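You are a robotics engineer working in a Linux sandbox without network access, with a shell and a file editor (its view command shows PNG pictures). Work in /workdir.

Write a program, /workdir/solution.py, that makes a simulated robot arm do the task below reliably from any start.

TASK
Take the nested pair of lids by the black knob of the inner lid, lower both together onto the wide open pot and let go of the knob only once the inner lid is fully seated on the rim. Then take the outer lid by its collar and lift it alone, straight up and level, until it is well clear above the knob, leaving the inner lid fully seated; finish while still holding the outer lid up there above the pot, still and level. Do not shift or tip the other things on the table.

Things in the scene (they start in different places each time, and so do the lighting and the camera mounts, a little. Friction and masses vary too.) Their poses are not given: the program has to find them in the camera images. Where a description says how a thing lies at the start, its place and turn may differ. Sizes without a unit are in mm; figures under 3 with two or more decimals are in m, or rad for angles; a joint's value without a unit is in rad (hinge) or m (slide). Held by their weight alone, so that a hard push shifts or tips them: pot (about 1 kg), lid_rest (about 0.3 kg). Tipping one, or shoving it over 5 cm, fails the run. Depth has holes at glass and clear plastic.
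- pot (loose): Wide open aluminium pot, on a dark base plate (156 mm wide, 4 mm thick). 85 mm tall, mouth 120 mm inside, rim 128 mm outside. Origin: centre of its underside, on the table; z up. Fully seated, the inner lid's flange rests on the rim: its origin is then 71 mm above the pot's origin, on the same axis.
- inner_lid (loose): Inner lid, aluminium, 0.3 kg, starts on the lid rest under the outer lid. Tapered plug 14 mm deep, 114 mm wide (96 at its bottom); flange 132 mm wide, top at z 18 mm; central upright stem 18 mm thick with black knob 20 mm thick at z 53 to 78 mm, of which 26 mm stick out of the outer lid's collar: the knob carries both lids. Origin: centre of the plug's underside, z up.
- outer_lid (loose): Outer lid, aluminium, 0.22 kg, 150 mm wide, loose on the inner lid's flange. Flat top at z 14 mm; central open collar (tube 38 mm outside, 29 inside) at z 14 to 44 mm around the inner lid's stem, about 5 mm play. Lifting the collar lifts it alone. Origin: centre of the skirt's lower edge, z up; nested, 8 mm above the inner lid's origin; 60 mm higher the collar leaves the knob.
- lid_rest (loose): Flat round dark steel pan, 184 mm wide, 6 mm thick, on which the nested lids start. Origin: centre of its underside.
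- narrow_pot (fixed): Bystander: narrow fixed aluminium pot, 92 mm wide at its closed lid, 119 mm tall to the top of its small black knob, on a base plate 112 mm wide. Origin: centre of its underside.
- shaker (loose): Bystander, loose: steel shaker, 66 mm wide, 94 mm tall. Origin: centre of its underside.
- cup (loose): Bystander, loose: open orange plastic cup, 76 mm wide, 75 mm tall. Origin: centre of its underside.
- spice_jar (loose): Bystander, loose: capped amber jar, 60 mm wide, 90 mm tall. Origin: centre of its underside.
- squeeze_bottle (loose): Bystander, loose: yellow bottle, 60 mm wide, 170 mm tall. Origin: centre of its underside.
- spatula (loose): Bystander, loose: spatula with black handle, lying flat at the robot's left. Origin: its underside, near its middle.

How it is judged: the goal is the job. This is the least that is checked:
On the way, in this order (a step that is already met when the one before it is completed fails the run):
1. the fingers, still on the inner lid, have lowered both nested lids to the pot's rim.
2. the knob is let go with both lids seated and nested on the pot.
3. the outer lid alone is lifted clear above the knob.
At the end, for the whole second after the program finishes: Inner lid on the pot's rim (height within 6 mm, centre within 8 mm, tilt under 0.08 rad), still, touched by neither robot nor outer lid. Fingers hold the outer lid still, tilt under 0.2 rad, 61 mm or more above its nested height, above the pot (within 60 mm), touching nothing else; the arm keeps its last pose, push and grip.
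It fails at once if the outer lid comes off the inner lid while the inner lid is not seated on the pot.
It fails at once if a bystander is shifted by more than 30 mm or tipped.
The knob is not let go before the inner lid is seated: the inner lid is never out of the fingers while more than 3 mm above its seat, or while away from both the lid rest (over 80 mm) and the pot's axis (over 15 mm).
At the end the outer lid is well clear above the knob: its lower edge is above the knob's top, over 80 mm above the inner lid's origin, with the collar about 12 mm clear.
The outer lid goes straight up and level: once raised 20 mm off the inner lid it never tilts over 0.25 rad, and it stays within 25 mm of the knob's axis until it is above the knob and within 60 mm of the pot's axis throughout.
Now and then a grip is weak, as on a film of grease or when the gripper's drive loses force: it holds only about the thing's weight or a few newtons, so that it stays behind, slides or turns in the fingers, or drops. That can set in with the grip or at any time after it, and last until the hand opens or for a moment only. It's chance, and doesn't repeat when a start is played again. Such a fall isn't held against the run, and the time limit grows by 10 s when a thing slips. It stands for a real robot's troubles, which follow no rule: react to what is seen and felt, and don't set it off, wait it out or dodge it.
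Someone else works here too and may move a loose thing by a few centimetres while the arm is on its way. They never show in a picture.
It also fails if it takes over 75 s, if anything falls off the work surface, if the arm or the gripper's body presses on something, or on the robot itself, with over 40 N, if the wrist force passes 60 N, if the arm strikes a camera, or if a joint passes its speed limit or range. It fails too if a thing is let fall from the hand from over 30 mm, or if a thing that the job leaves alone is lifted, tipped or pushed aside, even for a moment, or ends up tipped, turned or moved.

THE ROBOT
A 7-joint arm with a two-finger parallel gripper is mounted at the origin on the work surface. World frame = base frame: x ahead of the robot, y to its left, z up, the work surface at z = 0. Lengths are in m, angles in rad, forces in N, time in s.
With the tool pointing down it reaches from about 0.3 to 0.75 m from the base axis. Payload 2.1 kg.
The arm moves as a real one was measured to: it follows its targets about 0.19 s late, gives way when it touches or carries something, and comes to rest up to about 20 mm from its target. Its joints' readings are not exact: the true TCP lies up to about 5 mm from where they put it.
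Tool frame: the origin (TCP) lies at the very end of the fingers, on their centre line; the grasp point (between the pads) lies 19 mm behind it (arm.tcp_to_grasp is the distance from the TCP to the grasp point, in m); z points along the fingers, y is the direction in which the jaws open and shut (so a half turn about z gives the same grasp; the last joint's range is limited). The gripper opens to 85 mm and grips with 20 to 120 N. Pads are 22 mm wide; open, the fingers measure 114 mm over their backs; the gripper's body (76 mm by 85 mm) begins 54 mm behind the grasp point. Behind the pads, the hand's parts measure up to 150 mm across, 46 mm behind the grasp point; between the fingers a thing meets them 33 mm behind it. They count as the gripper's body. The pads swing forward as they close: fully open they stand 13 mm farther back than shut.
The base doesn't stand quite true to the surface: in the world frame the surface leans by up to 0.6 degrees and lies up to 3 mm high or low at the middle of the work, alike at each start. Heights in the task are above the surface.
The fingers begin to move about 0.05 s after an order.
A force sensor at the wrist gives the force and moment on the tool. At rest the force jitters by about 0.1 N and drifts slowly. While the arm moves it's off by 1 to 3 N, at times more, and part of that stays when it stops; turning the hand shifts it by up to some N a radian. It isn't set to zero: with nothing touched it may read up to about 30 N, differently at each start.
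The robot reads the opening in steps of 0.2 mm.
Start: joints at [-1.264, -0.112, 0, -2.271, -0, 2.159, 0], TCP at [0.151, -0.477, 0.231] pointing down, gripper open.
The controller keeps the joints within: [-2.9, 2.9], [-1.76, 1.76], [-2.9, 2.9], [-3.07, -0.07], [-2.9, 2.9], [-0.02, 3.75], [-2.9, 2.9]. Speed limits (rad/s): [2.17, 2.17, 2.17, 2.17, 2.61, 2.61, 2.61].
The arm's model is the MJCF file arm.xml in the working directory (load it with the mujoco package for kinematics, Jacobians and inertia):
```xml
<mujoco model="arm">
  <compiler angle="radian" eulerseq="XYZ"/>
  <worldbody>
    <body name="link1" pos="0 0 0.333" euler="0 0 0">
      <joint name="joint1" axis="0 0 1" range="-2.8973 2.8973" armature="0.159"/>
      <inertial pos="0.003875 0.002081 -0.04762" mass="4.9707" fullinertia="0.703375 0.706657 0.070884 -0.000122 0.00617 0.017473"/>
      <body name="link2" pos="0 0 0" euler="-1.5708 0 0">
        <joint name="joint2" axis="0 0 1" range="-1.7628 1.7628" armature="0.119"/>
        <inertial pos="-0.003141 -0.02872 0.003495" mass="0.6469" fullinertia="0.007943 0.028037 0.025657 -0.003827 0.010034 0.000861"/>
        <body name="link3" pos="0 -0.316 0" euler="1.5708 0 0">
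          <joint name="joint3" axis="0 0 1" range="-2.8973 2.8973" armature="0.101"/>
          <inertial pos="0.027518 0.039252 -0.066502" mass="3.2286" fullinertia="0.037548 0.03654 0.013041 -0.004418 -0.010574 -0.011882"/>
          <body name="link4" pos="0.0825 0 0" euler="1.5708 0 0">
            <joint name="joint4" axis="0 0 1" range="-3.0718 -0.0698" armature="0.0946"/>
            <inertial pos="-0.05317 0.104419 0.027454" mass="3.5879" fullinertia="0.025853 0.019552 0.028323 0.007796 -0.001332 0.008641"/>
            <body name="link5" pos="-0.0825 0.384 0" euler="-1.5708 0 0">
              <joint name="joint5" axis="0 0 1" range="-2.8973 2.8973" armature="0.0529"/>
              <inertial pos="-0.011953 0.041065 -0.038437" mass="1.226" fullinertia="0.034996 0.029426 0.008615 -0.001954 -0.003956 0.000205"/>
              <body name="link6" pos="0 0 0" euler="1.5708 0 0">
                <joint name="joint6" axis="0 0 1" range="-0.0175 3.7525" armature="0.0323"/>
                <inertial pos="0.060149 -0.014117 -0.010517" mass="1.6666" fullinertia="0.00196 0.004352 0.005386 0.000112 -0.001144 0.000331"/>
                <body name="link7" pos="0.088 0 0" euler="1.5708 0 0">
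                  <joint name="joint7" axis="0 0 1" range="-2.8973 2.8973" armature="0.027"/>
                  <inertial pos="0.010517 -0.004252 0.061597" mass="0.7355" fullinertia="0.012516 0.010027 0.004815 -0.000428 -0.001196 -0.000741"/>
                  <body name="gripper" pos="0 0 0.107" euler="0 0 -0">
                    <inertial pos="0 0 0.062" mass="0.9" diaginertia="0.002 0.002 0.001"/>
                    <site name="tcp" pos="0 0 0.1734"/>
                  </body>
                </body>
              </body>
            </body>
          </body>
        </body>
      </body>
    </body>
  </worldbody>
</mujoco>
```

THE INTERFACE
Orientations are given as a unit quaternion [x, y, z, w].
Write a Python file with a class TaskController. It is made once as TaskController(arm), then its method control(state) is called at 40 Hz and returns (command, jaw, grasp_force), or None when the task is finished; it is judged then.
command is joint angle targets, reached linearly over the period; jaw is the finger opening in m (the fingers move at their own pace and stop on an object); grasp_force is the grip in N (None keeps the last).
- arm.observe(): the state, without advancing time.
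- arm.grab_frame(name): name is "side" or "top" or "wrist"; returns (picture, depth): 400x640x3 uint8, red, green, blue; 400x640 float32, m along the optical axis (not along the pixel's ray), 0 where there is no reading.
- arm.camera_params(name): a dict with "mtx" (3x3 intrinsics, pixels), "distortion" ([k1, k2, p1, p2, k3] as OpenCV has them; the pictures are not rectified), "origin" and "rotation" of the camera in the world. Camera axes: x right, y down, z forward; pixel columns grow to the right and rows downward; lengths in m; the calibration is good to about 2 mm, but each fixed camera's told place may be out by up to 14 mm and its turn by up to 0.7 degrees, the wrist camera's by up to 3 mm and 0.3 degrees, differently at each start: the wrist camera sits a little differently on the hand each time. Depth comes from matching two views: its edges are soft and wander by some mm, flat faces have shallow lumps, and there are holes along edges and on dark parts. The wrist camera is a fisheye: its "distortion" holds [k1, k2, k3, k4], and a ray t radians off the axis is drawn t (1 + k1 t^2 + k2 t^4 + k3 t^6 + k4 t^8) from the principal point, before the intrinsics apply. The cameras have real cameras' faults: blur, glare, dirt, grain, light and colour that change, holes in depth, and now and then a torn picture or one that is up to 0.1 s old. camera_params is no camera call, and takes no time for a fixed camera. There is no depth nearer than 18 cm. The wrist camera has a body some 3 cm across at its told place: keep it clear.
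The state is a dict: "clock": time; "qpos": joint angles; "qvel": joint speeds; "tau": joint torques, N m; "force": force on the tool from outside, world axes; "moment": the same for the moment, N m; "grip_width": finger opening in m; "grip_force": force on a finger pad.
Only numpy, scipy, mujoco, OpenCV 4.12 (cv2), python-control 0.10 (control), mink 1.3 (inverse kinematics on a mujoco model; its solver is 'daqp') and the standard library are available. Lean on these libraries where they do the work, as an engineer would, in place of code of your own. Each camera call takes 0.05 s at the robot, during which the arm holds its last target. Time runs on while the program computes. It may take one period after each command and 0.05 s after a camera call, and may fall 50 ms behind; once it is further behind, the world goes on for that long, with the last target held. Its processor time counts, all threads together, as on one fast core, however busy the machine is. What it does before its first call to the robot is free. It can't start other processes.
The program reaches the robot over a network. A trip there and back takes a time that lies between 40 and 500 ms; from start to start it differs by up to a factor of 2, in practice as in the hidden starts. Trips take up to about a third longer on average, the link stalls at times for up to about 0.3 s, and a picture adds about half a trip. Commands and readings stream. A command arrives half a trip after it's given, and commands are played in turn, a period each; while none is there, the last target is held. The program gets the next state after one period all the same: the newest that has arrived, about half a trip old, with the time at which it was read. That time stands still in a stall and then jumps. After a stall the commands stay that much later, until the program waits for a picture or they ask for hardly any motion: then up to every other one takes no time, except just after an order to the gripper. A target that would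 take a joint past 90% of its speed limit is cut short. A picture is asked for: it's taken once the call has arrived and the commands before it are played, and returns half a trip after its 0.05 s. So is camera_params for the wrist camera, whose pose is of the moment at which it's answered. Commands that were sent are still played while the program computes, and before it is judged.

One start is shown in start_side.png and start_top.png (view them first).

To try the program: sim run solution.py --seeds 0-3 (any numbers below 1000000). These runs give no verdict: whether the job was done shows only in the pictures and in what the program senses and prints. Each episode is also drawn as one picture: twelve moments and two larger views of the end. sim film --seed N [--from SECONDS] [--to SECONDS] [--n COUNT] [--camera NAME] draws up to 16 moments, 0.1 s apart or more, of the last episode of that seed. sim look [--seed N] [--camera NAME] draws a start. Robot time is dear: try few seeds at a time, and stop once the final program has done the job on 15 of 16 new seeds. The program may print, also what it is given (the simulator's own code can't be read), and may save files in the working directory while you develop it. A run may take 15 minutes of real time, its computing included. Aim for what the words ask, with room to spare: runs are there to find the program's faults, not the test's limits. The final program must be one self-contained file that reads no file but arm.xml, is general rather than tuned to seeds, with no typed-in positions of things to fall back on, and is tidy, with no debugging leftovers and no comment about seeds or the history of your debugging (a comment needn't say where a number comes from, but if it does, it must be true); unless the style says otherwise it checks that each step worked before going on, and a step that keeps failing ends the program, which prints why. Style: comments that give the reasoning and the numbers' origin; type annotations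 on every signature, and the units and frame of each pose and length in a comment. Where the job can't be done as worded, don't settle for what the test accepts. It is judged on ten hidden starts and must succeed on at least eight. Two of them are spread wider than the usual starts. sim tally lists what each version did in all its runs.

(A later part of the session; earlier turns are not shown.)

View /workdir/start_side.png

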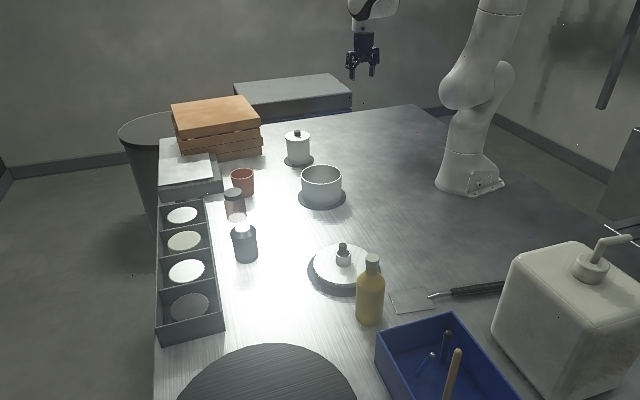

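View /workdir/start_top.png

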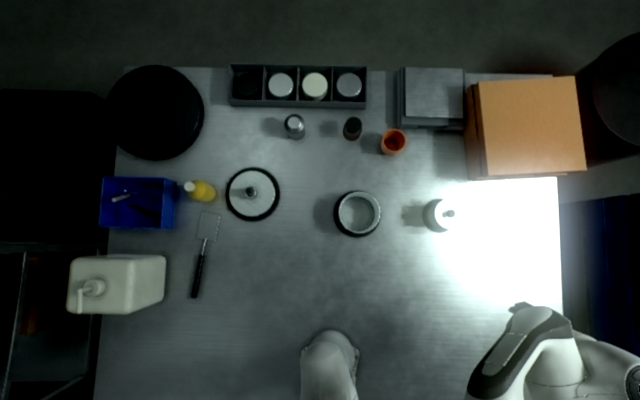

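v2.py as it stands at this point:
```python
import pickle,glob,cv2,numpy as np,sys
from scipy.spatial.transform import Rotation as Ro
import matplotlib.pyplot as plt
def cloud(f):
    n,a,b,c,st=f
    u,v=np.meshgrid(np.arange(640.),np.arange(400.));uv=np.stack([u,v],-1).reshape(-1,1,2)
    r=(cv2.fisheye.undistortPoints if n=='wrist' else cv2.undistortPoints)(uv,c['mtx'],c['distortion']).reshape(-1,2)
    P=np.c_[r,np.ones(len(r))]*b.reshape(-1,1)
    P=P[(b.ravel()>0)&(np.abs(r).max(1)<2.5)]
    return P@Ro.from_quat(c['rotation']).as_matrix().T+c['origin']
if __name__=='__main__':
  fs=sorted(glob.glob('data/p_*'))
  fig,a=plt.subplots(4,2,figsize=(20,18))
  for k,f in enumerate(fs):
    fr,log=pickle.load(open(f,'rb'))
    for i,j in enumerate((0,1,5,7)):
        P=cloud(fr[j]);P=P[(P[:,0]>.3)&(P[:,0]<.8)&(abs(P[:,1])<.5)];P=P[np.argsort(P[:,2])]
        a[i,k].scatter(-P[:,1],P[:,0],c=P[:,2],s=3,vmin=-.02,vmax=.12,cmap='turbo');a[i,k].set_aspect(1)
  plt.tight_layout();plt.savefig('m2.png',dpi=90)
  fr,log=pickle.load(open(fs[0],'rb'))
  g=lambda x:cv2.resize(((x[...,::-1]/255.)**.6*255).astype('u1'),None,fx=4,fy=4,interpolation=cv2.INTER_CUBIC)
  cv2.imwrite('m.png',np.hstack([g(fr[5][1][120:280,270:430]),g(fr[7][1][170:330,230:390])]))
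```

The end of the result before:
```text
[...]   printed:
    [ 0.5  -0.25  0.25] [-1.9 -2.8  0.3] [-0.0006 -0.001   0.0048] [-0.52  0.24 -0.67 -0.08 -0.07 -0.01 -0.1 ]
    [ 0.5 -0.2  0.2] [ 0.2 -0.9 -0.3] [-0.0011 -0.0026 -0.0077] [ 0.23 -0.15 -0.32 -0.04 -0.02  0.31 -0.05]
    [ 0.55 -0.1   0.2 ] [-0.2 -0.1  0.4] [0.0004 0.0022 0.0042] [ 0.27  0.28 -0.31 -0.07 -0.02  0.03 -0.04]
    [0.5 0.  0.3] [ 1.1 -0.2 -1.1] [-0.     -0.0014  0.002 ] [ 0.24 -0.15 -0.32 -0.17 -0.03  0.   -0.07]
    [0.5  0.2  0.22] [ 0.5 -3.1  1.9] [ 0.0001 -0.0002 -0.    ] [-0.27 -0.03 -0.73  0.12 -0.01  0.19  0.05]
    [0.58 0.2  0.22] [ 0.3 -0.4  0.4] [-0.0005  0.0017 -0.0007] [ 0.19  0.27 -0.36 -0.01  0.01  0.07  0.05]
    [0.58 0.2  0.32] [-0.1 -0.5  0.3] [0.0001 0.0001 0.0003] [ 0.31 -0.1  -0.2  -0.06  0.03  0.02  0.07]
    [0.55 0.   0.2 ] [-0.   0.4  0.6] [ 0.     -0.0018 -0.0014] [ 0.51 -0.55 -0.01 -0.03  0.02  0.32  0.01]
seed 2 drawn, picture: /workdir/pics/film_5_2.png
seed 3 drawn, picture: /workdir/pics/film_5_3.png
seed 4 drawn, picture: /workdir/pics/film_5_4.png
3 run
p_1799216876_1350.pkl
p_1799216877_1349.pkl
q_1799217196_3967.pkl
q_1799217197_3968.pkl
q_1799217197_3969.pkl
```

```bash
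cd /workdir; cat > v4.py <<'E'
import pickle,glob,cv2,numpy as np,sys,mujoco
import matplotlib.pyplot as plt
fs=sorted(glob.glob('data/q_*'))
fr,log=pickle.load(open(fs[0],'rb'))
fig,a=plt.subplots(7,2,figsize=(20,16))
for j in range(7):
    a[j,0].plot([l[3][j] for l in log]);a[j,0].plot([l[0]['qvel'][j]*.02 for l in log]);a[j,0].set_ylim(-.02,.02);a[j,0].grid();a[j,1].plot([l[4][j] for l in log]);a[j,1].plot([l[5][j] for l in log]);a[j,1].grid()
a[4,0].cla();a[4,0].plot([l[6] for l in log])
plt.tight_layout();plt.savefig('m2.png',dpi=90)
rows=[]
for f in fs:
    fr,log=pickle.load(open(f,'rb'))
    rows.append(np.vstack([((fr[i][1][...,::-1]/255.)**.7*255).astype('u1') for i in (3,5,8,11)]))
cv2.imwrite('m.png',np.hstack(rows))
E
python v4.py
```

View /workdir/m2.png

View /workdir/m.png

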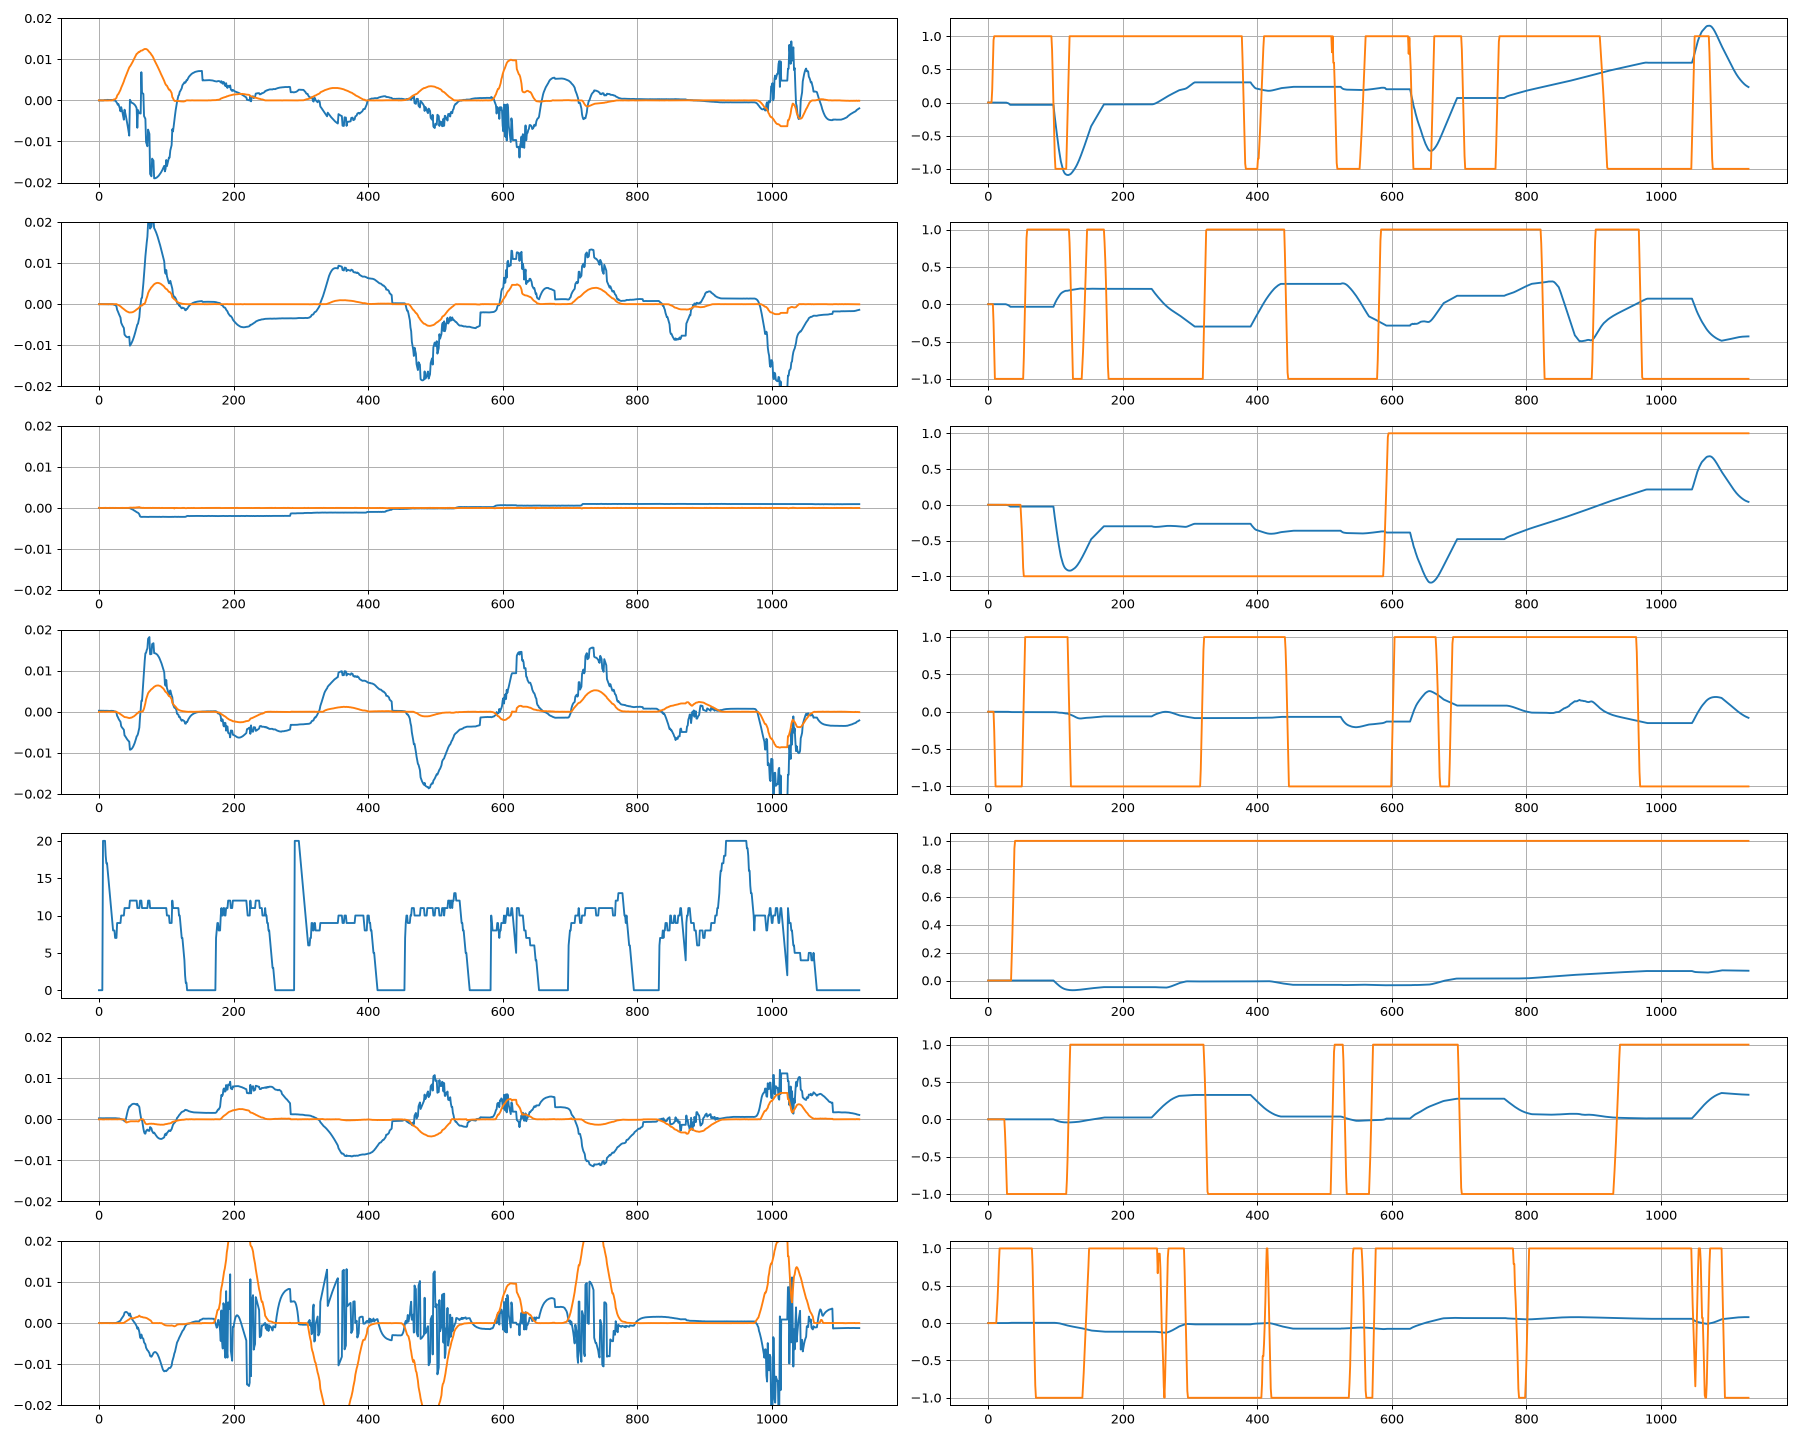

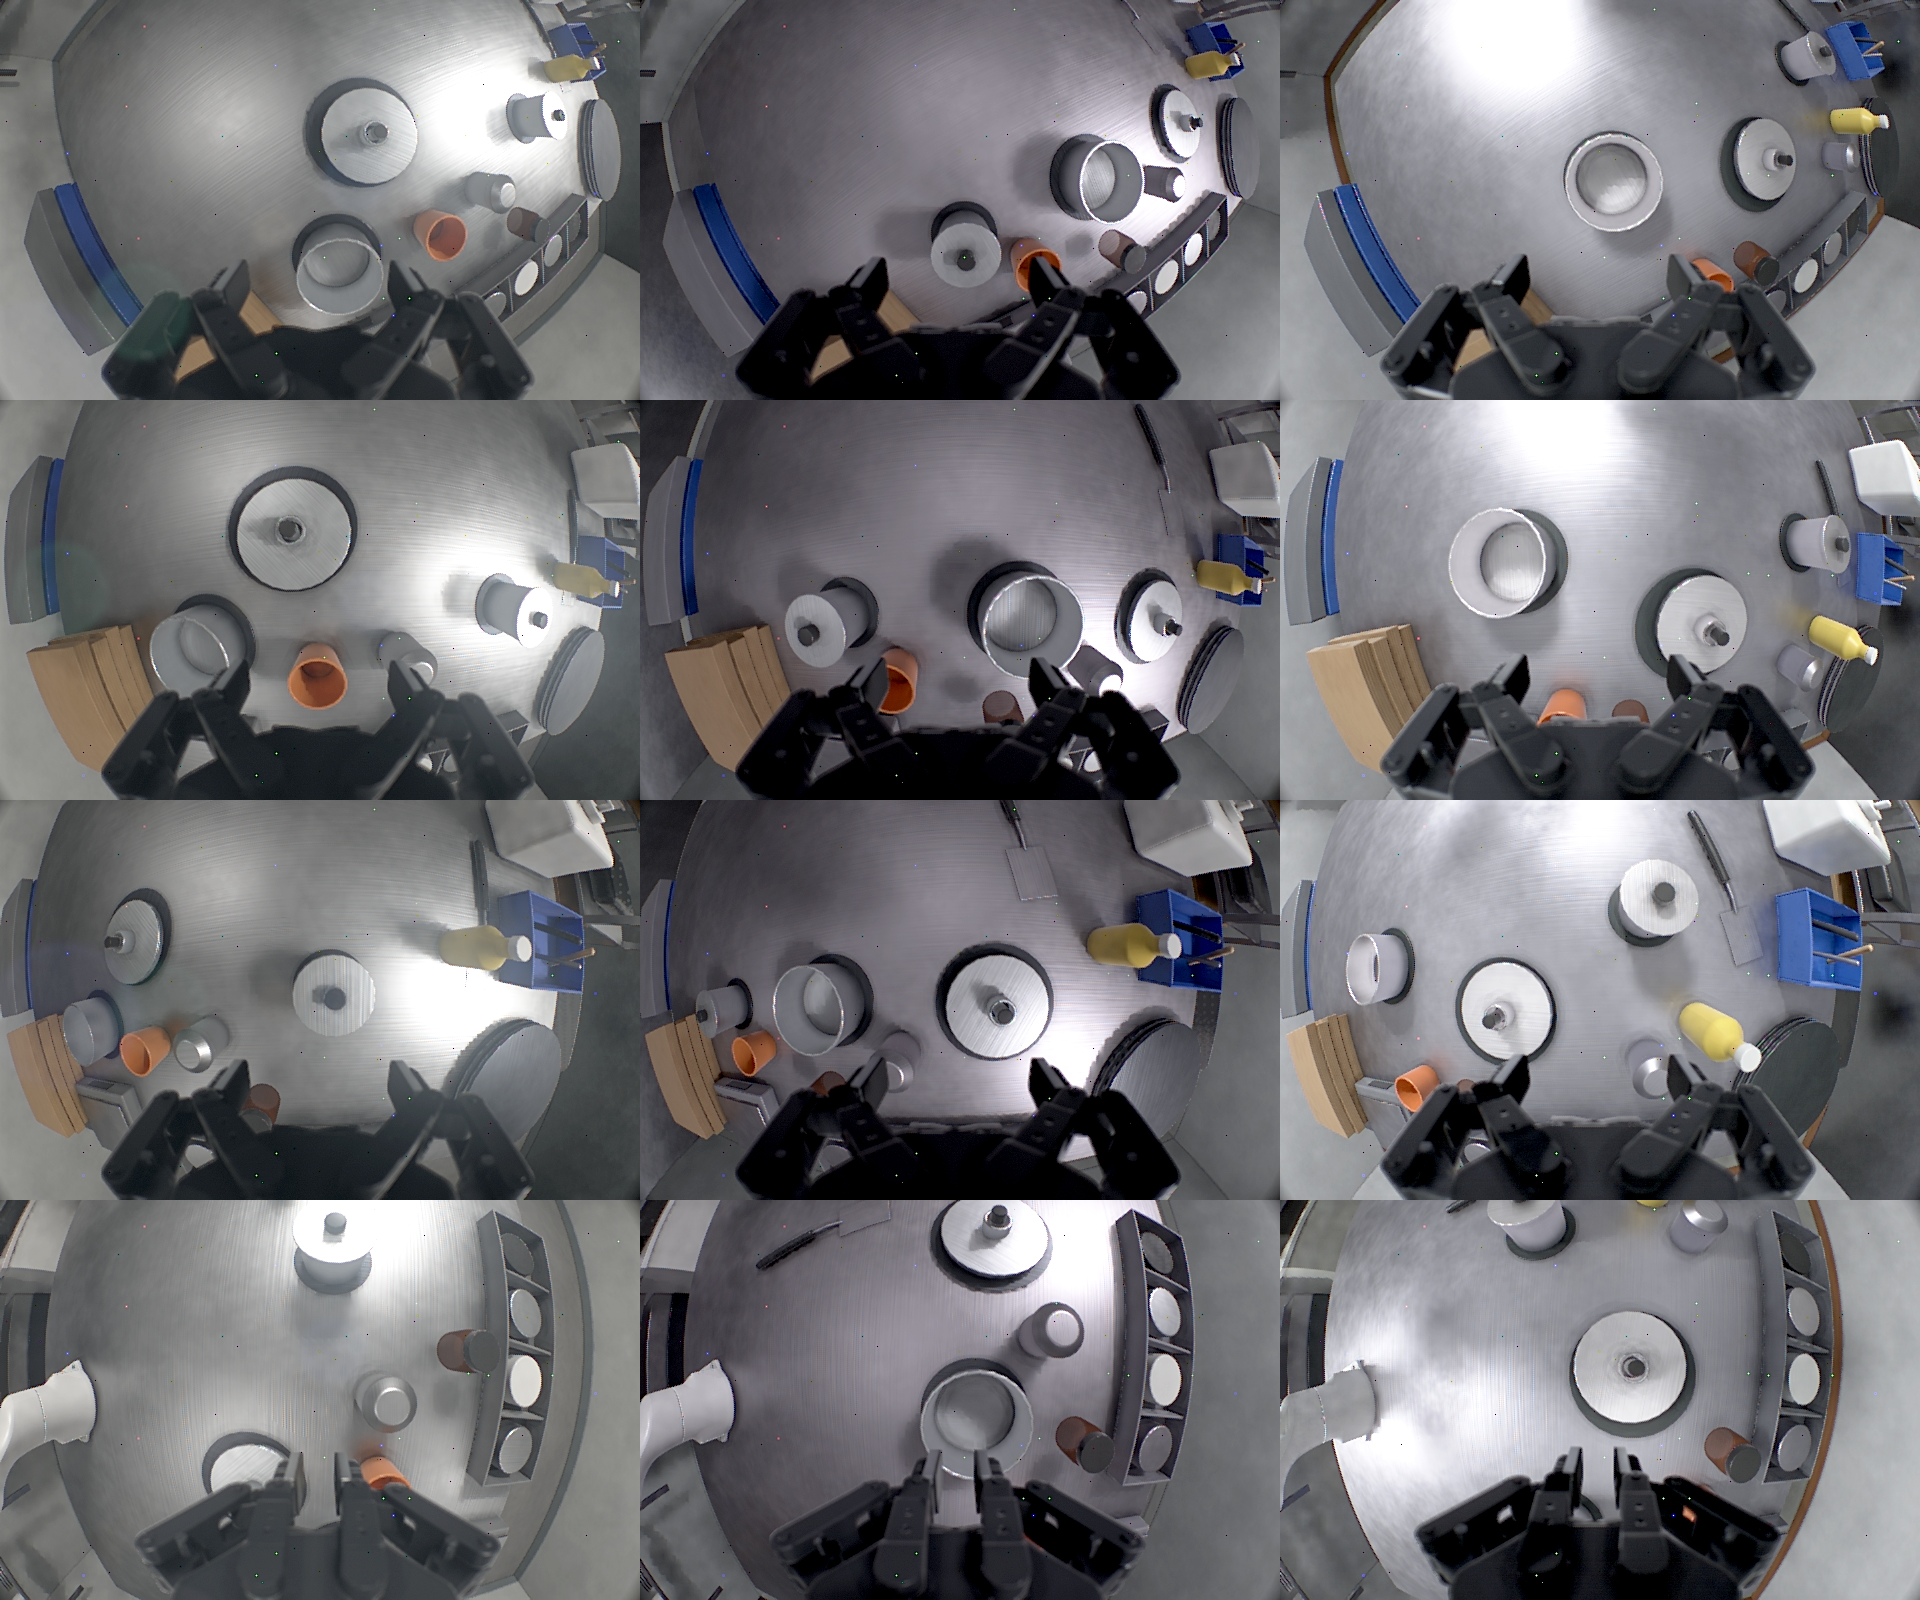

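```bash
cd /workdir; cat > id3.py <<'E'
import pickle,glob,numpy as np,mujoco
from scipy.signal import savgol_filter
import matplotlib.pyplot as plt
np.set_printoptions(precision=3,suppress=True,linewidth=160)
m=mujoco.MjModel.from_xml_path('arm.xml');d=mujoco.MjData(m)
Y=[];V=[];JZ=[];JM=[];G=[]
for f in sorted(glob.glob('data/[pq]_*')):
    fr,log=pickle.load(open(f,'rb'))
    t=np.array([l[0]['clock'] for l in log]);t,ix=np.unique(t,return_index=True)
    g=lambda k:np.array([log[i][0][k] for i in ix]);q,v,tau=g('qpos'),g('qvel'),g('tau')
    for i in range(3,len(t)-3):
        if t[i+3]-t[i-3]>.22: continue
        a=np.polyfit(t[i-2:i+3]-t[i],v[i-2:i+3],1)[0]
        d.qpos[:]=q[i];d.qvel[:]=v[i];d.qacc[:]=a;mujoco.mj_inverse(m,d)
        J=np.zeros((6,7));mujoco.mj_jacSite(m,d,J[:3],J[3:],0);R=d.site_xmat[0].reshape(3,3)
        Y.append(tau[i]-d.qfrc_inverse);V.append(v[i]);G.append(d.qfrc_bias.copy())
        JZ.append(np.c_[J[2],J[3:].T@np.cross(R[:,0],[0,0,1]),J[3:].T@np.cross(R[:,1],[0,0,1])])
Y,V,JZ,G=map(np.array,(Y,V,JZ,G))
A=[];b=[]
for j in (0,1,3,5,6):
    ok=abs(V[:,j])>.01;a=np.zeros((ok.sum(),3+21));a[:,:3]=JZ[ok,j];a[:,3+j]=np.sign(V[ok,j]);a[:,10+j]=V[ok,j];a[:,17+j]=1;A.append(a);b.append(Y[ok,j])
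w=np.linalg.lstsq(np.vstack(A),np.concatenate(b),rcond=None)[0];print(w[:3]);print(w[3:].reshape(3,7))
fig,a=plt.subplots(4,2,figsize=(16,14));a=a.ravel()
for j in range(7): a[j].scatter(V[:,j],Y[:,j]-JZ[:,j]@w[:3],c=abs(G[:,j]),s=4);a[j].grid();a[j].set_xlim(-.4,.4)
plt.tight_layout();plt.savefig('m2.png',dpi=80)
E
python id3.py
cat > cal.py <<'E'
import pickle,glob,cv2,numpy as np,sys,mujoco
from scipy.spatial.transform import Rotation as Ro
from scipy.optimize import least_squares
from v2 import cloud
np.set_printoptions(precision=4,suppress=True,linewidth=170)
m=mujoco.MjModel.from_xml_path('arm.xml');d=mujoco.MjData(m)
def fk(q):
    d.qpos[:]=q;mujoco.mj_kinematics(m,d);return d.site_xpos[0].copy(),d.site_xmat[0].reshape(3,3).copy()
def hmap(P,lo,hi):
    Q=P[(P[:,2]>lo)&(P[:,2]<hi)];H=np.histogram2d(Q[:,0],Q[:,1],[np.arange(.2,.85,.004),np.arange(-.6,.6,.004)])[0];return (H>0).astype('f4')
yy,xx=np.mgrid[-26:27,-26:27]*4.;rr=np.hypot(xx,yy)
ring=lambda a,b:((rr>=a)&(rr<b))/((rr>=a)&(rr<b)).sum()
def coarse(P):
    F=lambda h,k:cv2.filter2D(h,-1,k)
    low=hmap(P,-.03,.014);l=F(hmap(P,.015,.045),ring(25,68))+F(low,ring(82,100))-F(hmap(P,.015,1),ring(82,100))
    p=F(hmap(P,.035,.1),ring(54,68))+F(hmap(P,-.03,.02),ring(0,45))-F(hmap(P,.035,1),ring(0,45))
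    return [np.array(np.unravel_index(s.argmax(),s.shape))*.004+[.202,-.598] for s in(l,p)]
out=[]
for f in sorted(glob.glob('data/[pq]_*')):
    fr,log=pickle.load(open(f,'rb'));L,Pt=coarse(cloud(fr[0]));print(f,L,Pt);obs=[]
    for F in fr:
        if F[0]!='wrist':continue
        c=F[3];R=Ro.from_quat(c['rotation']).as_matrix();o=c['origin'];P=cloud(F)
        ok=(abs(P[:,2])<.02)&(np.hypot(*(P-o)[:,:2].T)<.35);A=np.c_[P[:,:2],np.ones(len(P))]
        for it in range(5): w=np.linalg.lstsq(A[ok],P[ok,2],rcond=None)[0];ok&=abs(P[:,2]-A@w)<.003
        n=np.r_[-w[:2],1];n/=np.linalg.norm(n);dist=(o[2]-w@np.r_[o[:2],1])*n[2];h=P[:,2]-A@w
        ob=dict(q=F[4]['qpos'],n=R.T@n,d=dist,pts={})
        gray=cv2.GaussianBlur(cv2.medianBlur(F[1],3).mean(2).astype('f4'),(0,0),.7)
        for name,C,hz,r0 in(('lid',L,.028,.075),('pot',Pt,.085,.062)):
            ang=np.linspace(0,2*np.pi,90,endpoint=False);u=np.c_[np.cos(ang),np.sin(ang)]
            def prof(C,rs):
                X=C+u[:,None]*rs[None,:,None];X=np.concatenate([X,(X@w[:2]+w[2]+hz)[...,None]],-1);Xc=(X-o)@R
                uv=cv2.fisheye.distortPoints((Xc[...,:2]/Xc[...,2:]).reshape(-1,1,2),c['mtx'],c['distortion']).reshape(90,-1,2).astype('f4')
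                return cv2.remap(gray,uv[...,0],uv[...,1],1),uv
            s=(abs(h-hz)<.008)&(np.hypot(*(P[:,:2]-C).T)<r0+.035)
            if s.sum()<100 or np.linalg.norm(C-o[:2])>.3:continue
            Q=P[s,:2];C2=(np.percentile(Q,1,0)+np.percentile(Q,99,0))/2
            for span in(.01,.004):
                rs=r0+np.arange(-span,span,.00025);I,uv=prof(C2,rs)
                e=(I[:,:-2]-I[:,2:]) if name=='lid' else (I-cv2.blur(I,(25,1)))[:,1:-1]
                X=C2+u*rs[1:-1][e.argmax(1)][:,None]
                r=least_squares(lambda x:np.hypot(*(X-x[:2]).T)-x[2],np.r_[C2,r0],loss='cauchy',f_scale=.0005,x_scale=.001);C2=r.x[:2]
            inl=(abs(r.fun)<.001).mean()
            if inl>.7 and abs(r.x[2]-r0)<.002:
                X=np.r_[C2,C2@w[:2]+w[2]+hz];ob['pts'][name]=R.T@(X-o);print('  ',name,X,r.x[2].round(4),inl.round(2),np.median(h[s]).round(4))
        obs.append(ob)
    out.append(obs);p,Rt=fk(F[4]['qpos']);mount=(Rt.T@(o-p),Rt.T@R)
pickle.dump((out,mount),open('cal.pkl','wb'))
E
python cal.py
```

View /workdir/m2.png

```text
[ 4.6    0.023 -0.016]
[[ 0.702  1.058  0.     0.809 -0.     0.627  0.363]
 [ 0.297 -0.034 -0.     0.278  0.    -0.081  0.06 ]
 [ 0.268  0.445  0.    -0.547  0.     0.052 -0.004]]
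data/p_1799216876_1350.pkl [ 0.458 -0.174] [0.514 0.254]
   lid [ 0.4623 -0.2029  0.0224] 0.074 0.87 0.0277
   lid [ 0.4688 -0.2045  0.0244] 0.0739 0.98 0.0277
   lid [ 0.4808 -0.2019  0.029 ] 0.0738 0.86 0.0277
   pot [0.5302 0.2299 0.0836] 0.0612 0.98 0.0804
data/p_1799216877_1349.pkl [0.526 0.098] [ 0.61  -0.154]
   lid [0.5202 0.0877 0.0233] 0.0744 0.79 0.0278
   lid [0.5287 0.0923 0.0276] 0.0744 0.87 0.0278
   lid [0.5287 0.0924 0.0276] 0.0744 0.93 0.0277
data/q_1799217196_3967.pkl [ 0.462 -0.126] [ 0.618 -0.27 ]
   lid [ 0.4485 -0.1377  0.0205] 0.0743 0.99 0.0273
   pot [ 0.6055 -0.278   0.0809] 0.0616 0.9 0.0803
   lid [ 0.4475 -0.1379  0.0207] 0.0745 0.99 0.0276
   pot [ 0.6039 -0.2778  0.0824] 0.0617 0.84 0.0811
   lid [ 0.4546 -0.1363  0.0221] 0.0746 0.99 0.0279
   lid [ 0.4551 -0.1352  0.0244] 0.0746 0.92 0.0278
   pot [ 0.6115 -0.2759  0.0857] 0.0618 0.9 0.0796
data/q_1799217197_3968.pkl [0.586 0.254] [ 0.582 -0.038]
   pot [ 0.5757 -0.0335  0.0765] 0.0618 0.92 0.0806
   pot [ 0.563  -0.0107  0.0776] 0.0618 0.96 0.0817
   pot [ 0.5678 -0.0124  0.08  ] 0.0618 0.89 0.0816
   pot [ 0.5725 -0.0126  0.0823] 0.0622 1.0 0.0802
   lid [0.5886 0.2578 0.0241] 0.0741 0.84 0.0278
   pot [ 0.5785 -0.0088  0.0843] 0.0621 0.98 0.0814
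   lid [0.5886 0.2533 0.0232] 0.0744 0.97 0.0278
   pot [ 0.5782 -0.0132  0.0841] 0.0621 0.94 0.081
   lid [0.5912 0.2504 0.0228] 0.0744 0.9 0.0278
   pot [ 0.5794 -0.0161  0.0841] 0.0621 0.91 0.0798
   lid [0.5794 0.253  0.0207] 0.0739 0.72 0.0268
   pot [ 0.5698 -0.0119  0.0817] 0.0622 1.0 0.0816
   lid [0.5797 0.2528 0.0208] 0.074 0.76 0.0269
   pot [ 0.5699 -0.0122  0.0818] 0.0622 0.88 0.0818
data/q_1799217197_3969.pkl [ 0.474 -0.218] [ 0.474 -0.21 ]
   lid [ 0.4884 -0.2229  0.0212] 0.0747 0.93 0.0279
   pot [ 0.4811 -0.2221  0.0781] 0.0617 0.94 0.081
   pot [ 0.483  -0.2195  0.0791] 0.0618 0.98 0.0815
   pot [ 0.4877 -0.2215  0.0804] 0.0619 0.99 0.0814
   lid [ 0.4919 -0.2461  0.0261] 0.0736 0.91 0.0279
   pot [ 0.4919 -0.2217  0.0826] 0.0618 0.97 0.0804
```

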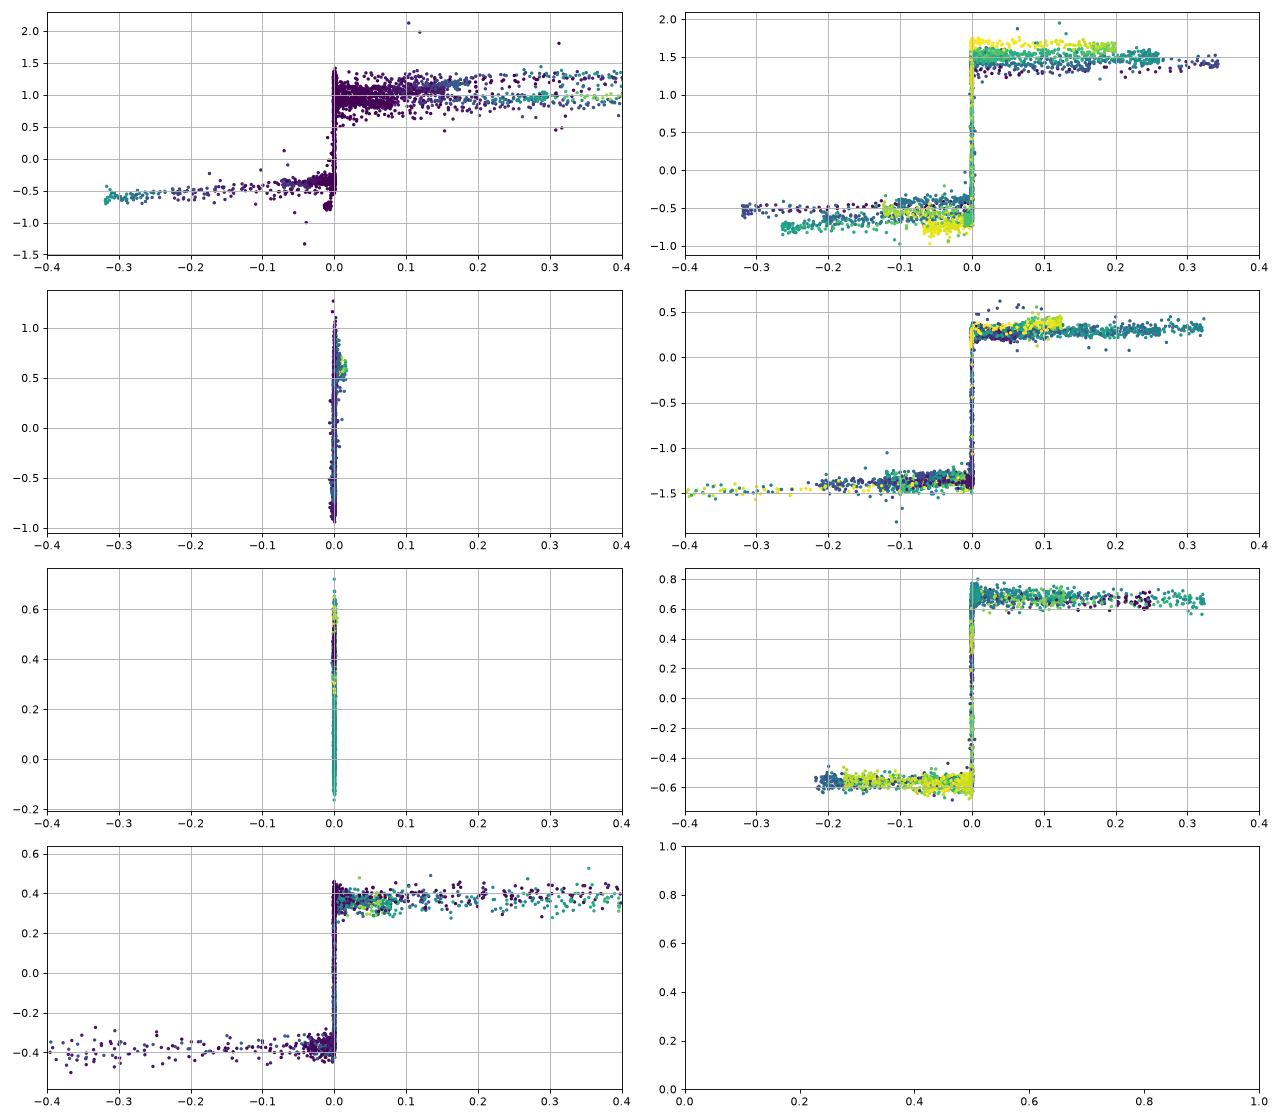

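```bash
cd /workdir; cat > cal2.py <<'E'
import pickle,numpy as np,mujoco
from scipy.spatial.transform import Rotation as Ro
from scipy.optimize import least_squares
np.set_printoptions(precision=4,suppress=True,linewidth=170)
m=mujoco.MjModel.from_xml_path('arm.xml');d=mujoco.MjData(m)
def fk(q):
    d.qpos[:]=q;mujoco.mj_kinematics(m,d);return d.site_xpos[0].copy(),d.site_xmat[0].reshape(3,3).copy()
out,(mp,mR)=pickle.load(open('cal.pkl','rb'))
for o in out[4]:o['pts'].pop('lid',None)
for o in out[3]:
    if 'pot' in o['pts']: o['pts'].pop('pot');break
def run(prior_shared_cam,prior_q,prior_qs):
  def res(x,pr=False):
    r=[x[:7]/prior_q,x[10:16]/prior_shared_cam];n0=np.r_[x[7:9],1];n0/=np.linalg.norm(n0);E=[];N=[]
    for k,obs in enumerate(out):
        y=x[16+13*k:29+13*k];r+=[y[:3]/.002,y[3:6]/.003,y[6:]/prior_qs];c=y[:6]+x[10:16];pts={}
        for o in obs:
            p,R=fk(o['q']+x[:7]+y[6:]);oc=p+R@(mp+c[:3]);Rc=R@Ro.from_rotvec(c[3:]).as_matrix()@mR
            e=(Rc@o['n']-n0)[:2];N.append(np.r_[e,n0@(oc-[.5,0,x[9]])-o['d']]);r+=[N[-1]/.0005]
            for nm,X in o['pts'].items():pts.setdefault(nm,[]).append(oc+Rc@X)
        for v in pts.values(): e=(v-np.mean(v,0))[:,:2];E+=list(e);r.append(e.ravel()/.0005)
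    if pr: print('rms pts',np.std(E,0),'plane',np.std(N,0))
    return np.concatenate(r)
  s=least_squares(res,np.zeros(16+13*5),x_scale=.001);x=s.x;res(x,True)
  print('cost',s.cost,'dq',x[:7],'table',x[7:10],'cam',x[10:16]);print(x[16:].reshape(5,13))
run(1e-5,.02,1e-5);run(.02,1e-5,1e-5);run(.02,.02,1e-5);run(.02,.02,.002)
E
python cal2.py
```

```text
rms pts [0.0002 0.0003] plane [0.0006 0.0008 0.0003]
cost 108.6011570858598 dq [ 0.     -0.0025 -0.0013  0.0006  0.0207 -0.0103  0.0137] table [-0.0065  0.0002 -0.0038] cam [-0. -0.  0. -0. -0. -0.]
[[-0.0031 -0.0021  0.0019 -0.0002 -0.0005  0.0019 -0.      0.     -0.     -0.      0.     -0.      0.    ]
 [-0.0025 -0.0002  0.001   0.0024 -0.0001 -0.     -0.      0.     -0.     -0.      0.     -0.      0.    ]
 [-0.0025 -0.0007 -0.0013 -0.004   0.     -0.0029  0.     -0.      0.      0.      0.      0.     -0.    ]
 [-0.0005 -0.0007  0.0003  0.0004 -0.0009 -0.0011 -0.      0.      0.     -0.     -0.     -0.     -0.    ]
 [ 0.0002 -0.001  -0.0018 -0.0011 -0.0012  0.0017 -0.      0.     -0.     -0.     -0.     -0.      0.    ]]
rms pts [0.0006 0.001 ] plane [0.0067 0.0043 0.0019]
cost 5732.539092699038 dq [ 0.  0. -0. -0.  0. -0.  0.] table [-0.0112  0.0121 -0.0176] cam [-0.003  -0.0015  0.0125  0.0066 -0.0018  0.0336]
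[[-0.0049 -0.0004  0.002   0.0035  0.0005  0.0074 -0.      0.     -0.     -0.      0.     -0.      0.    ]
 [-0.0045  0.0016  0.0012  0.0061  0.0009  0.0081 -0.      0.     -0.     -0.      0.     -0.      0.    ]
 [ 0.0019 -0.0004 -0.0014 -0.0057  0.0002 -0.0091  0.      0.     -0.     -0.      0.     -0.     -0.    ]
 [ 0.003  -0.0003  0.0002 -0.0011 -0.0007 -0.0003  0.      0.     -0.     -0.      0.     -0.     -0.    ]
 [ 0.0043 -0.0005 -0.0019 -0.0027 -0.001  -0.0055  0.      0.     -0.     -0.      0.     -0.     -0.    ]]
rms pts [0.0002 0.0003] plane [0.0006 0.0008 0.0003]
cost 105.49619144186524 dq [ 0.     -0.0019 -0.0013  0.0014  0.0207 -0.0105  0.0065] table [-0.0065  0.0002 -0.0078] cam [-0.0019 -0.0017  0.0041 -0.0005 -0.0005  0.0064]
[[-0.0016 -0.0014  0.0019  0.0003  0.0001  0.0014 -0.      0.      0.     -0.      0.     -0.      0.    ]
 [-0.0013  0.0002  0.0011  0.0028  0.0004 -0.0002 -0.      0.     -0.     -0.      0.     -0.     -0.    ]
 [-0.0006  0.0005 -0.0013 -0.0035  0.0005 -0.0024  0.     -0.      0.      0.      0.      0.     -0.    ]
 [ 0.0014  0.0005  0.0002  0.0009 -0.0003 -0.0006 -0.      0.      0.     -0.     -0.     -0.     -0.    ]
 [ 0.0021  0.0002 -0.0019 -0.0006 -0.0007  0.002  -0.      0.     -0.     -0.     -0.     -0.      0.    ]]
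rms pts [0.0002 0.0003] plane [0.0007 0.0007 0.0003]
cost 92.46213741909416 dq [ 0.     -0.002  -0.0013  0.0014  0.0211 -0.0109  0.0066] table [-0.0065  0.0002 -0.008 ] cam [-0.0018 -0.0015  0.0043 -0.0009 -0.0001  0.0065]
[[-0.0014 -0.0011  0.0015 -0.0001  0.001   0.001  -0.0001  0.0001  0.0002 -0.0009  0.0007  0.      0.0005]
 [-0.0011  0.0003  0.0009  0.0023  0.0006 -0.0003 -0.0001 -0.0001 -0.0012 -0.0004  0.0005  0.0001 -0.0002]
 [-0.0007  0.0003 -0.0008 -0.0035 -0.     -0.0007  0.0002 -0.0005 -0.0004  0.0005  0.0004 -0.0001 -0.0003]
 [ 0.0012  0.0004  0.      0.0014 -0.0006 -0.0007  0.      0.0012  0.0014  0.001  -0.0007  0.0002 -0.0003]
 [ 0.002   0.0001 -0.0016 -0.0001 -0.001   0.0009  0.     -0.0006  0.     -0.0001 -0.0007 -0.0003  0.0004]]
```

```bash
cd /workdir; cat > id4.py <<'E'
import pickle,glob,numpy as np,mujoco
np.set_printoptions(precision=2,suppress=True,linewidth=160)
m=mujoco.MjModel.from_xml_path('arm.xml');d=mujoco.MjData(m)
for f in sorted(glob.glob('data/q_*')):
  fr,log=pickle.load(open(f,'rb'))
  g=lambda k:np.array([l[0][k] for l in log]);t,q,v,tau=g('clock'),g('qpos'),g('qvel'),g('tau');c=np.array([l[1] for l in log])
  for a,b in((15,150),(170,280),(310,430),(450,560),(590,690),(700,800)):
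    Ks=[];As=[];Y=[]
    for i in range(a,b):
        d.qpos[:]=q[i];d.qvel[:]=v[i];mujoco.mj_forward(m,d);J=np.zeros((6,7));mujoco.mj_jacBody(m,d,J[:3],J[3:],m.nbody-1)
        Ks.append(np.diag([40,30,50,25,35,25,10])+J.T@np.diag([400]*3+[15]*3)@J);As.append(np.diag([4,6,5,5,3,2,1])@v[i]+J.T@np.diag([37]*3+[2]*3)@J@v[i]);Y.append(tau[i]-d.qfrc_bias)
    Ks,As,Y=map(np.array,(Ks,As,Y));best=[]
    for lag in np.arange(0,.5,.01):
        tc=t[a]+lag+(np.arange(len(c))-a)*.025;ci=np.array([np.interp(t[a:b],tc,c[:,j]) for j in range(7)]).T
        r=(np.einsum('nij,nj->ni',Ks,ci-q[a:b])-Y).ravel();k=r@As.ravel()/(As**2).sum();best.append((np.std(r-k*As.ravel()),lag,k))
    print(np.array(min(best)))
E
python id4.py
```

```text
[0.16 0.29 1.26]
[0.12 0.27 1.11]
[0.09 0.38 1.04]
[0.1  0.33 1.09]
[ 0.7   0.49 -0.58]
[0.09 0.33 1.08]
[0.37 0.35 1.31]
[0.09 0.36 1.  ]
[0.14 0.36 1.26]
[1.03 0.48 0.91]
[0.58 0.39 0.5 ]
[0.16 0.34 1.31]
[0.3  0.27 1.34]
[0.09 0.33 0.91]
[0.08 0.36 0.99]
[0.09 0.3  1.07]
[0.46 0.35 0.71]
[0.08 0.35 1.11]
```

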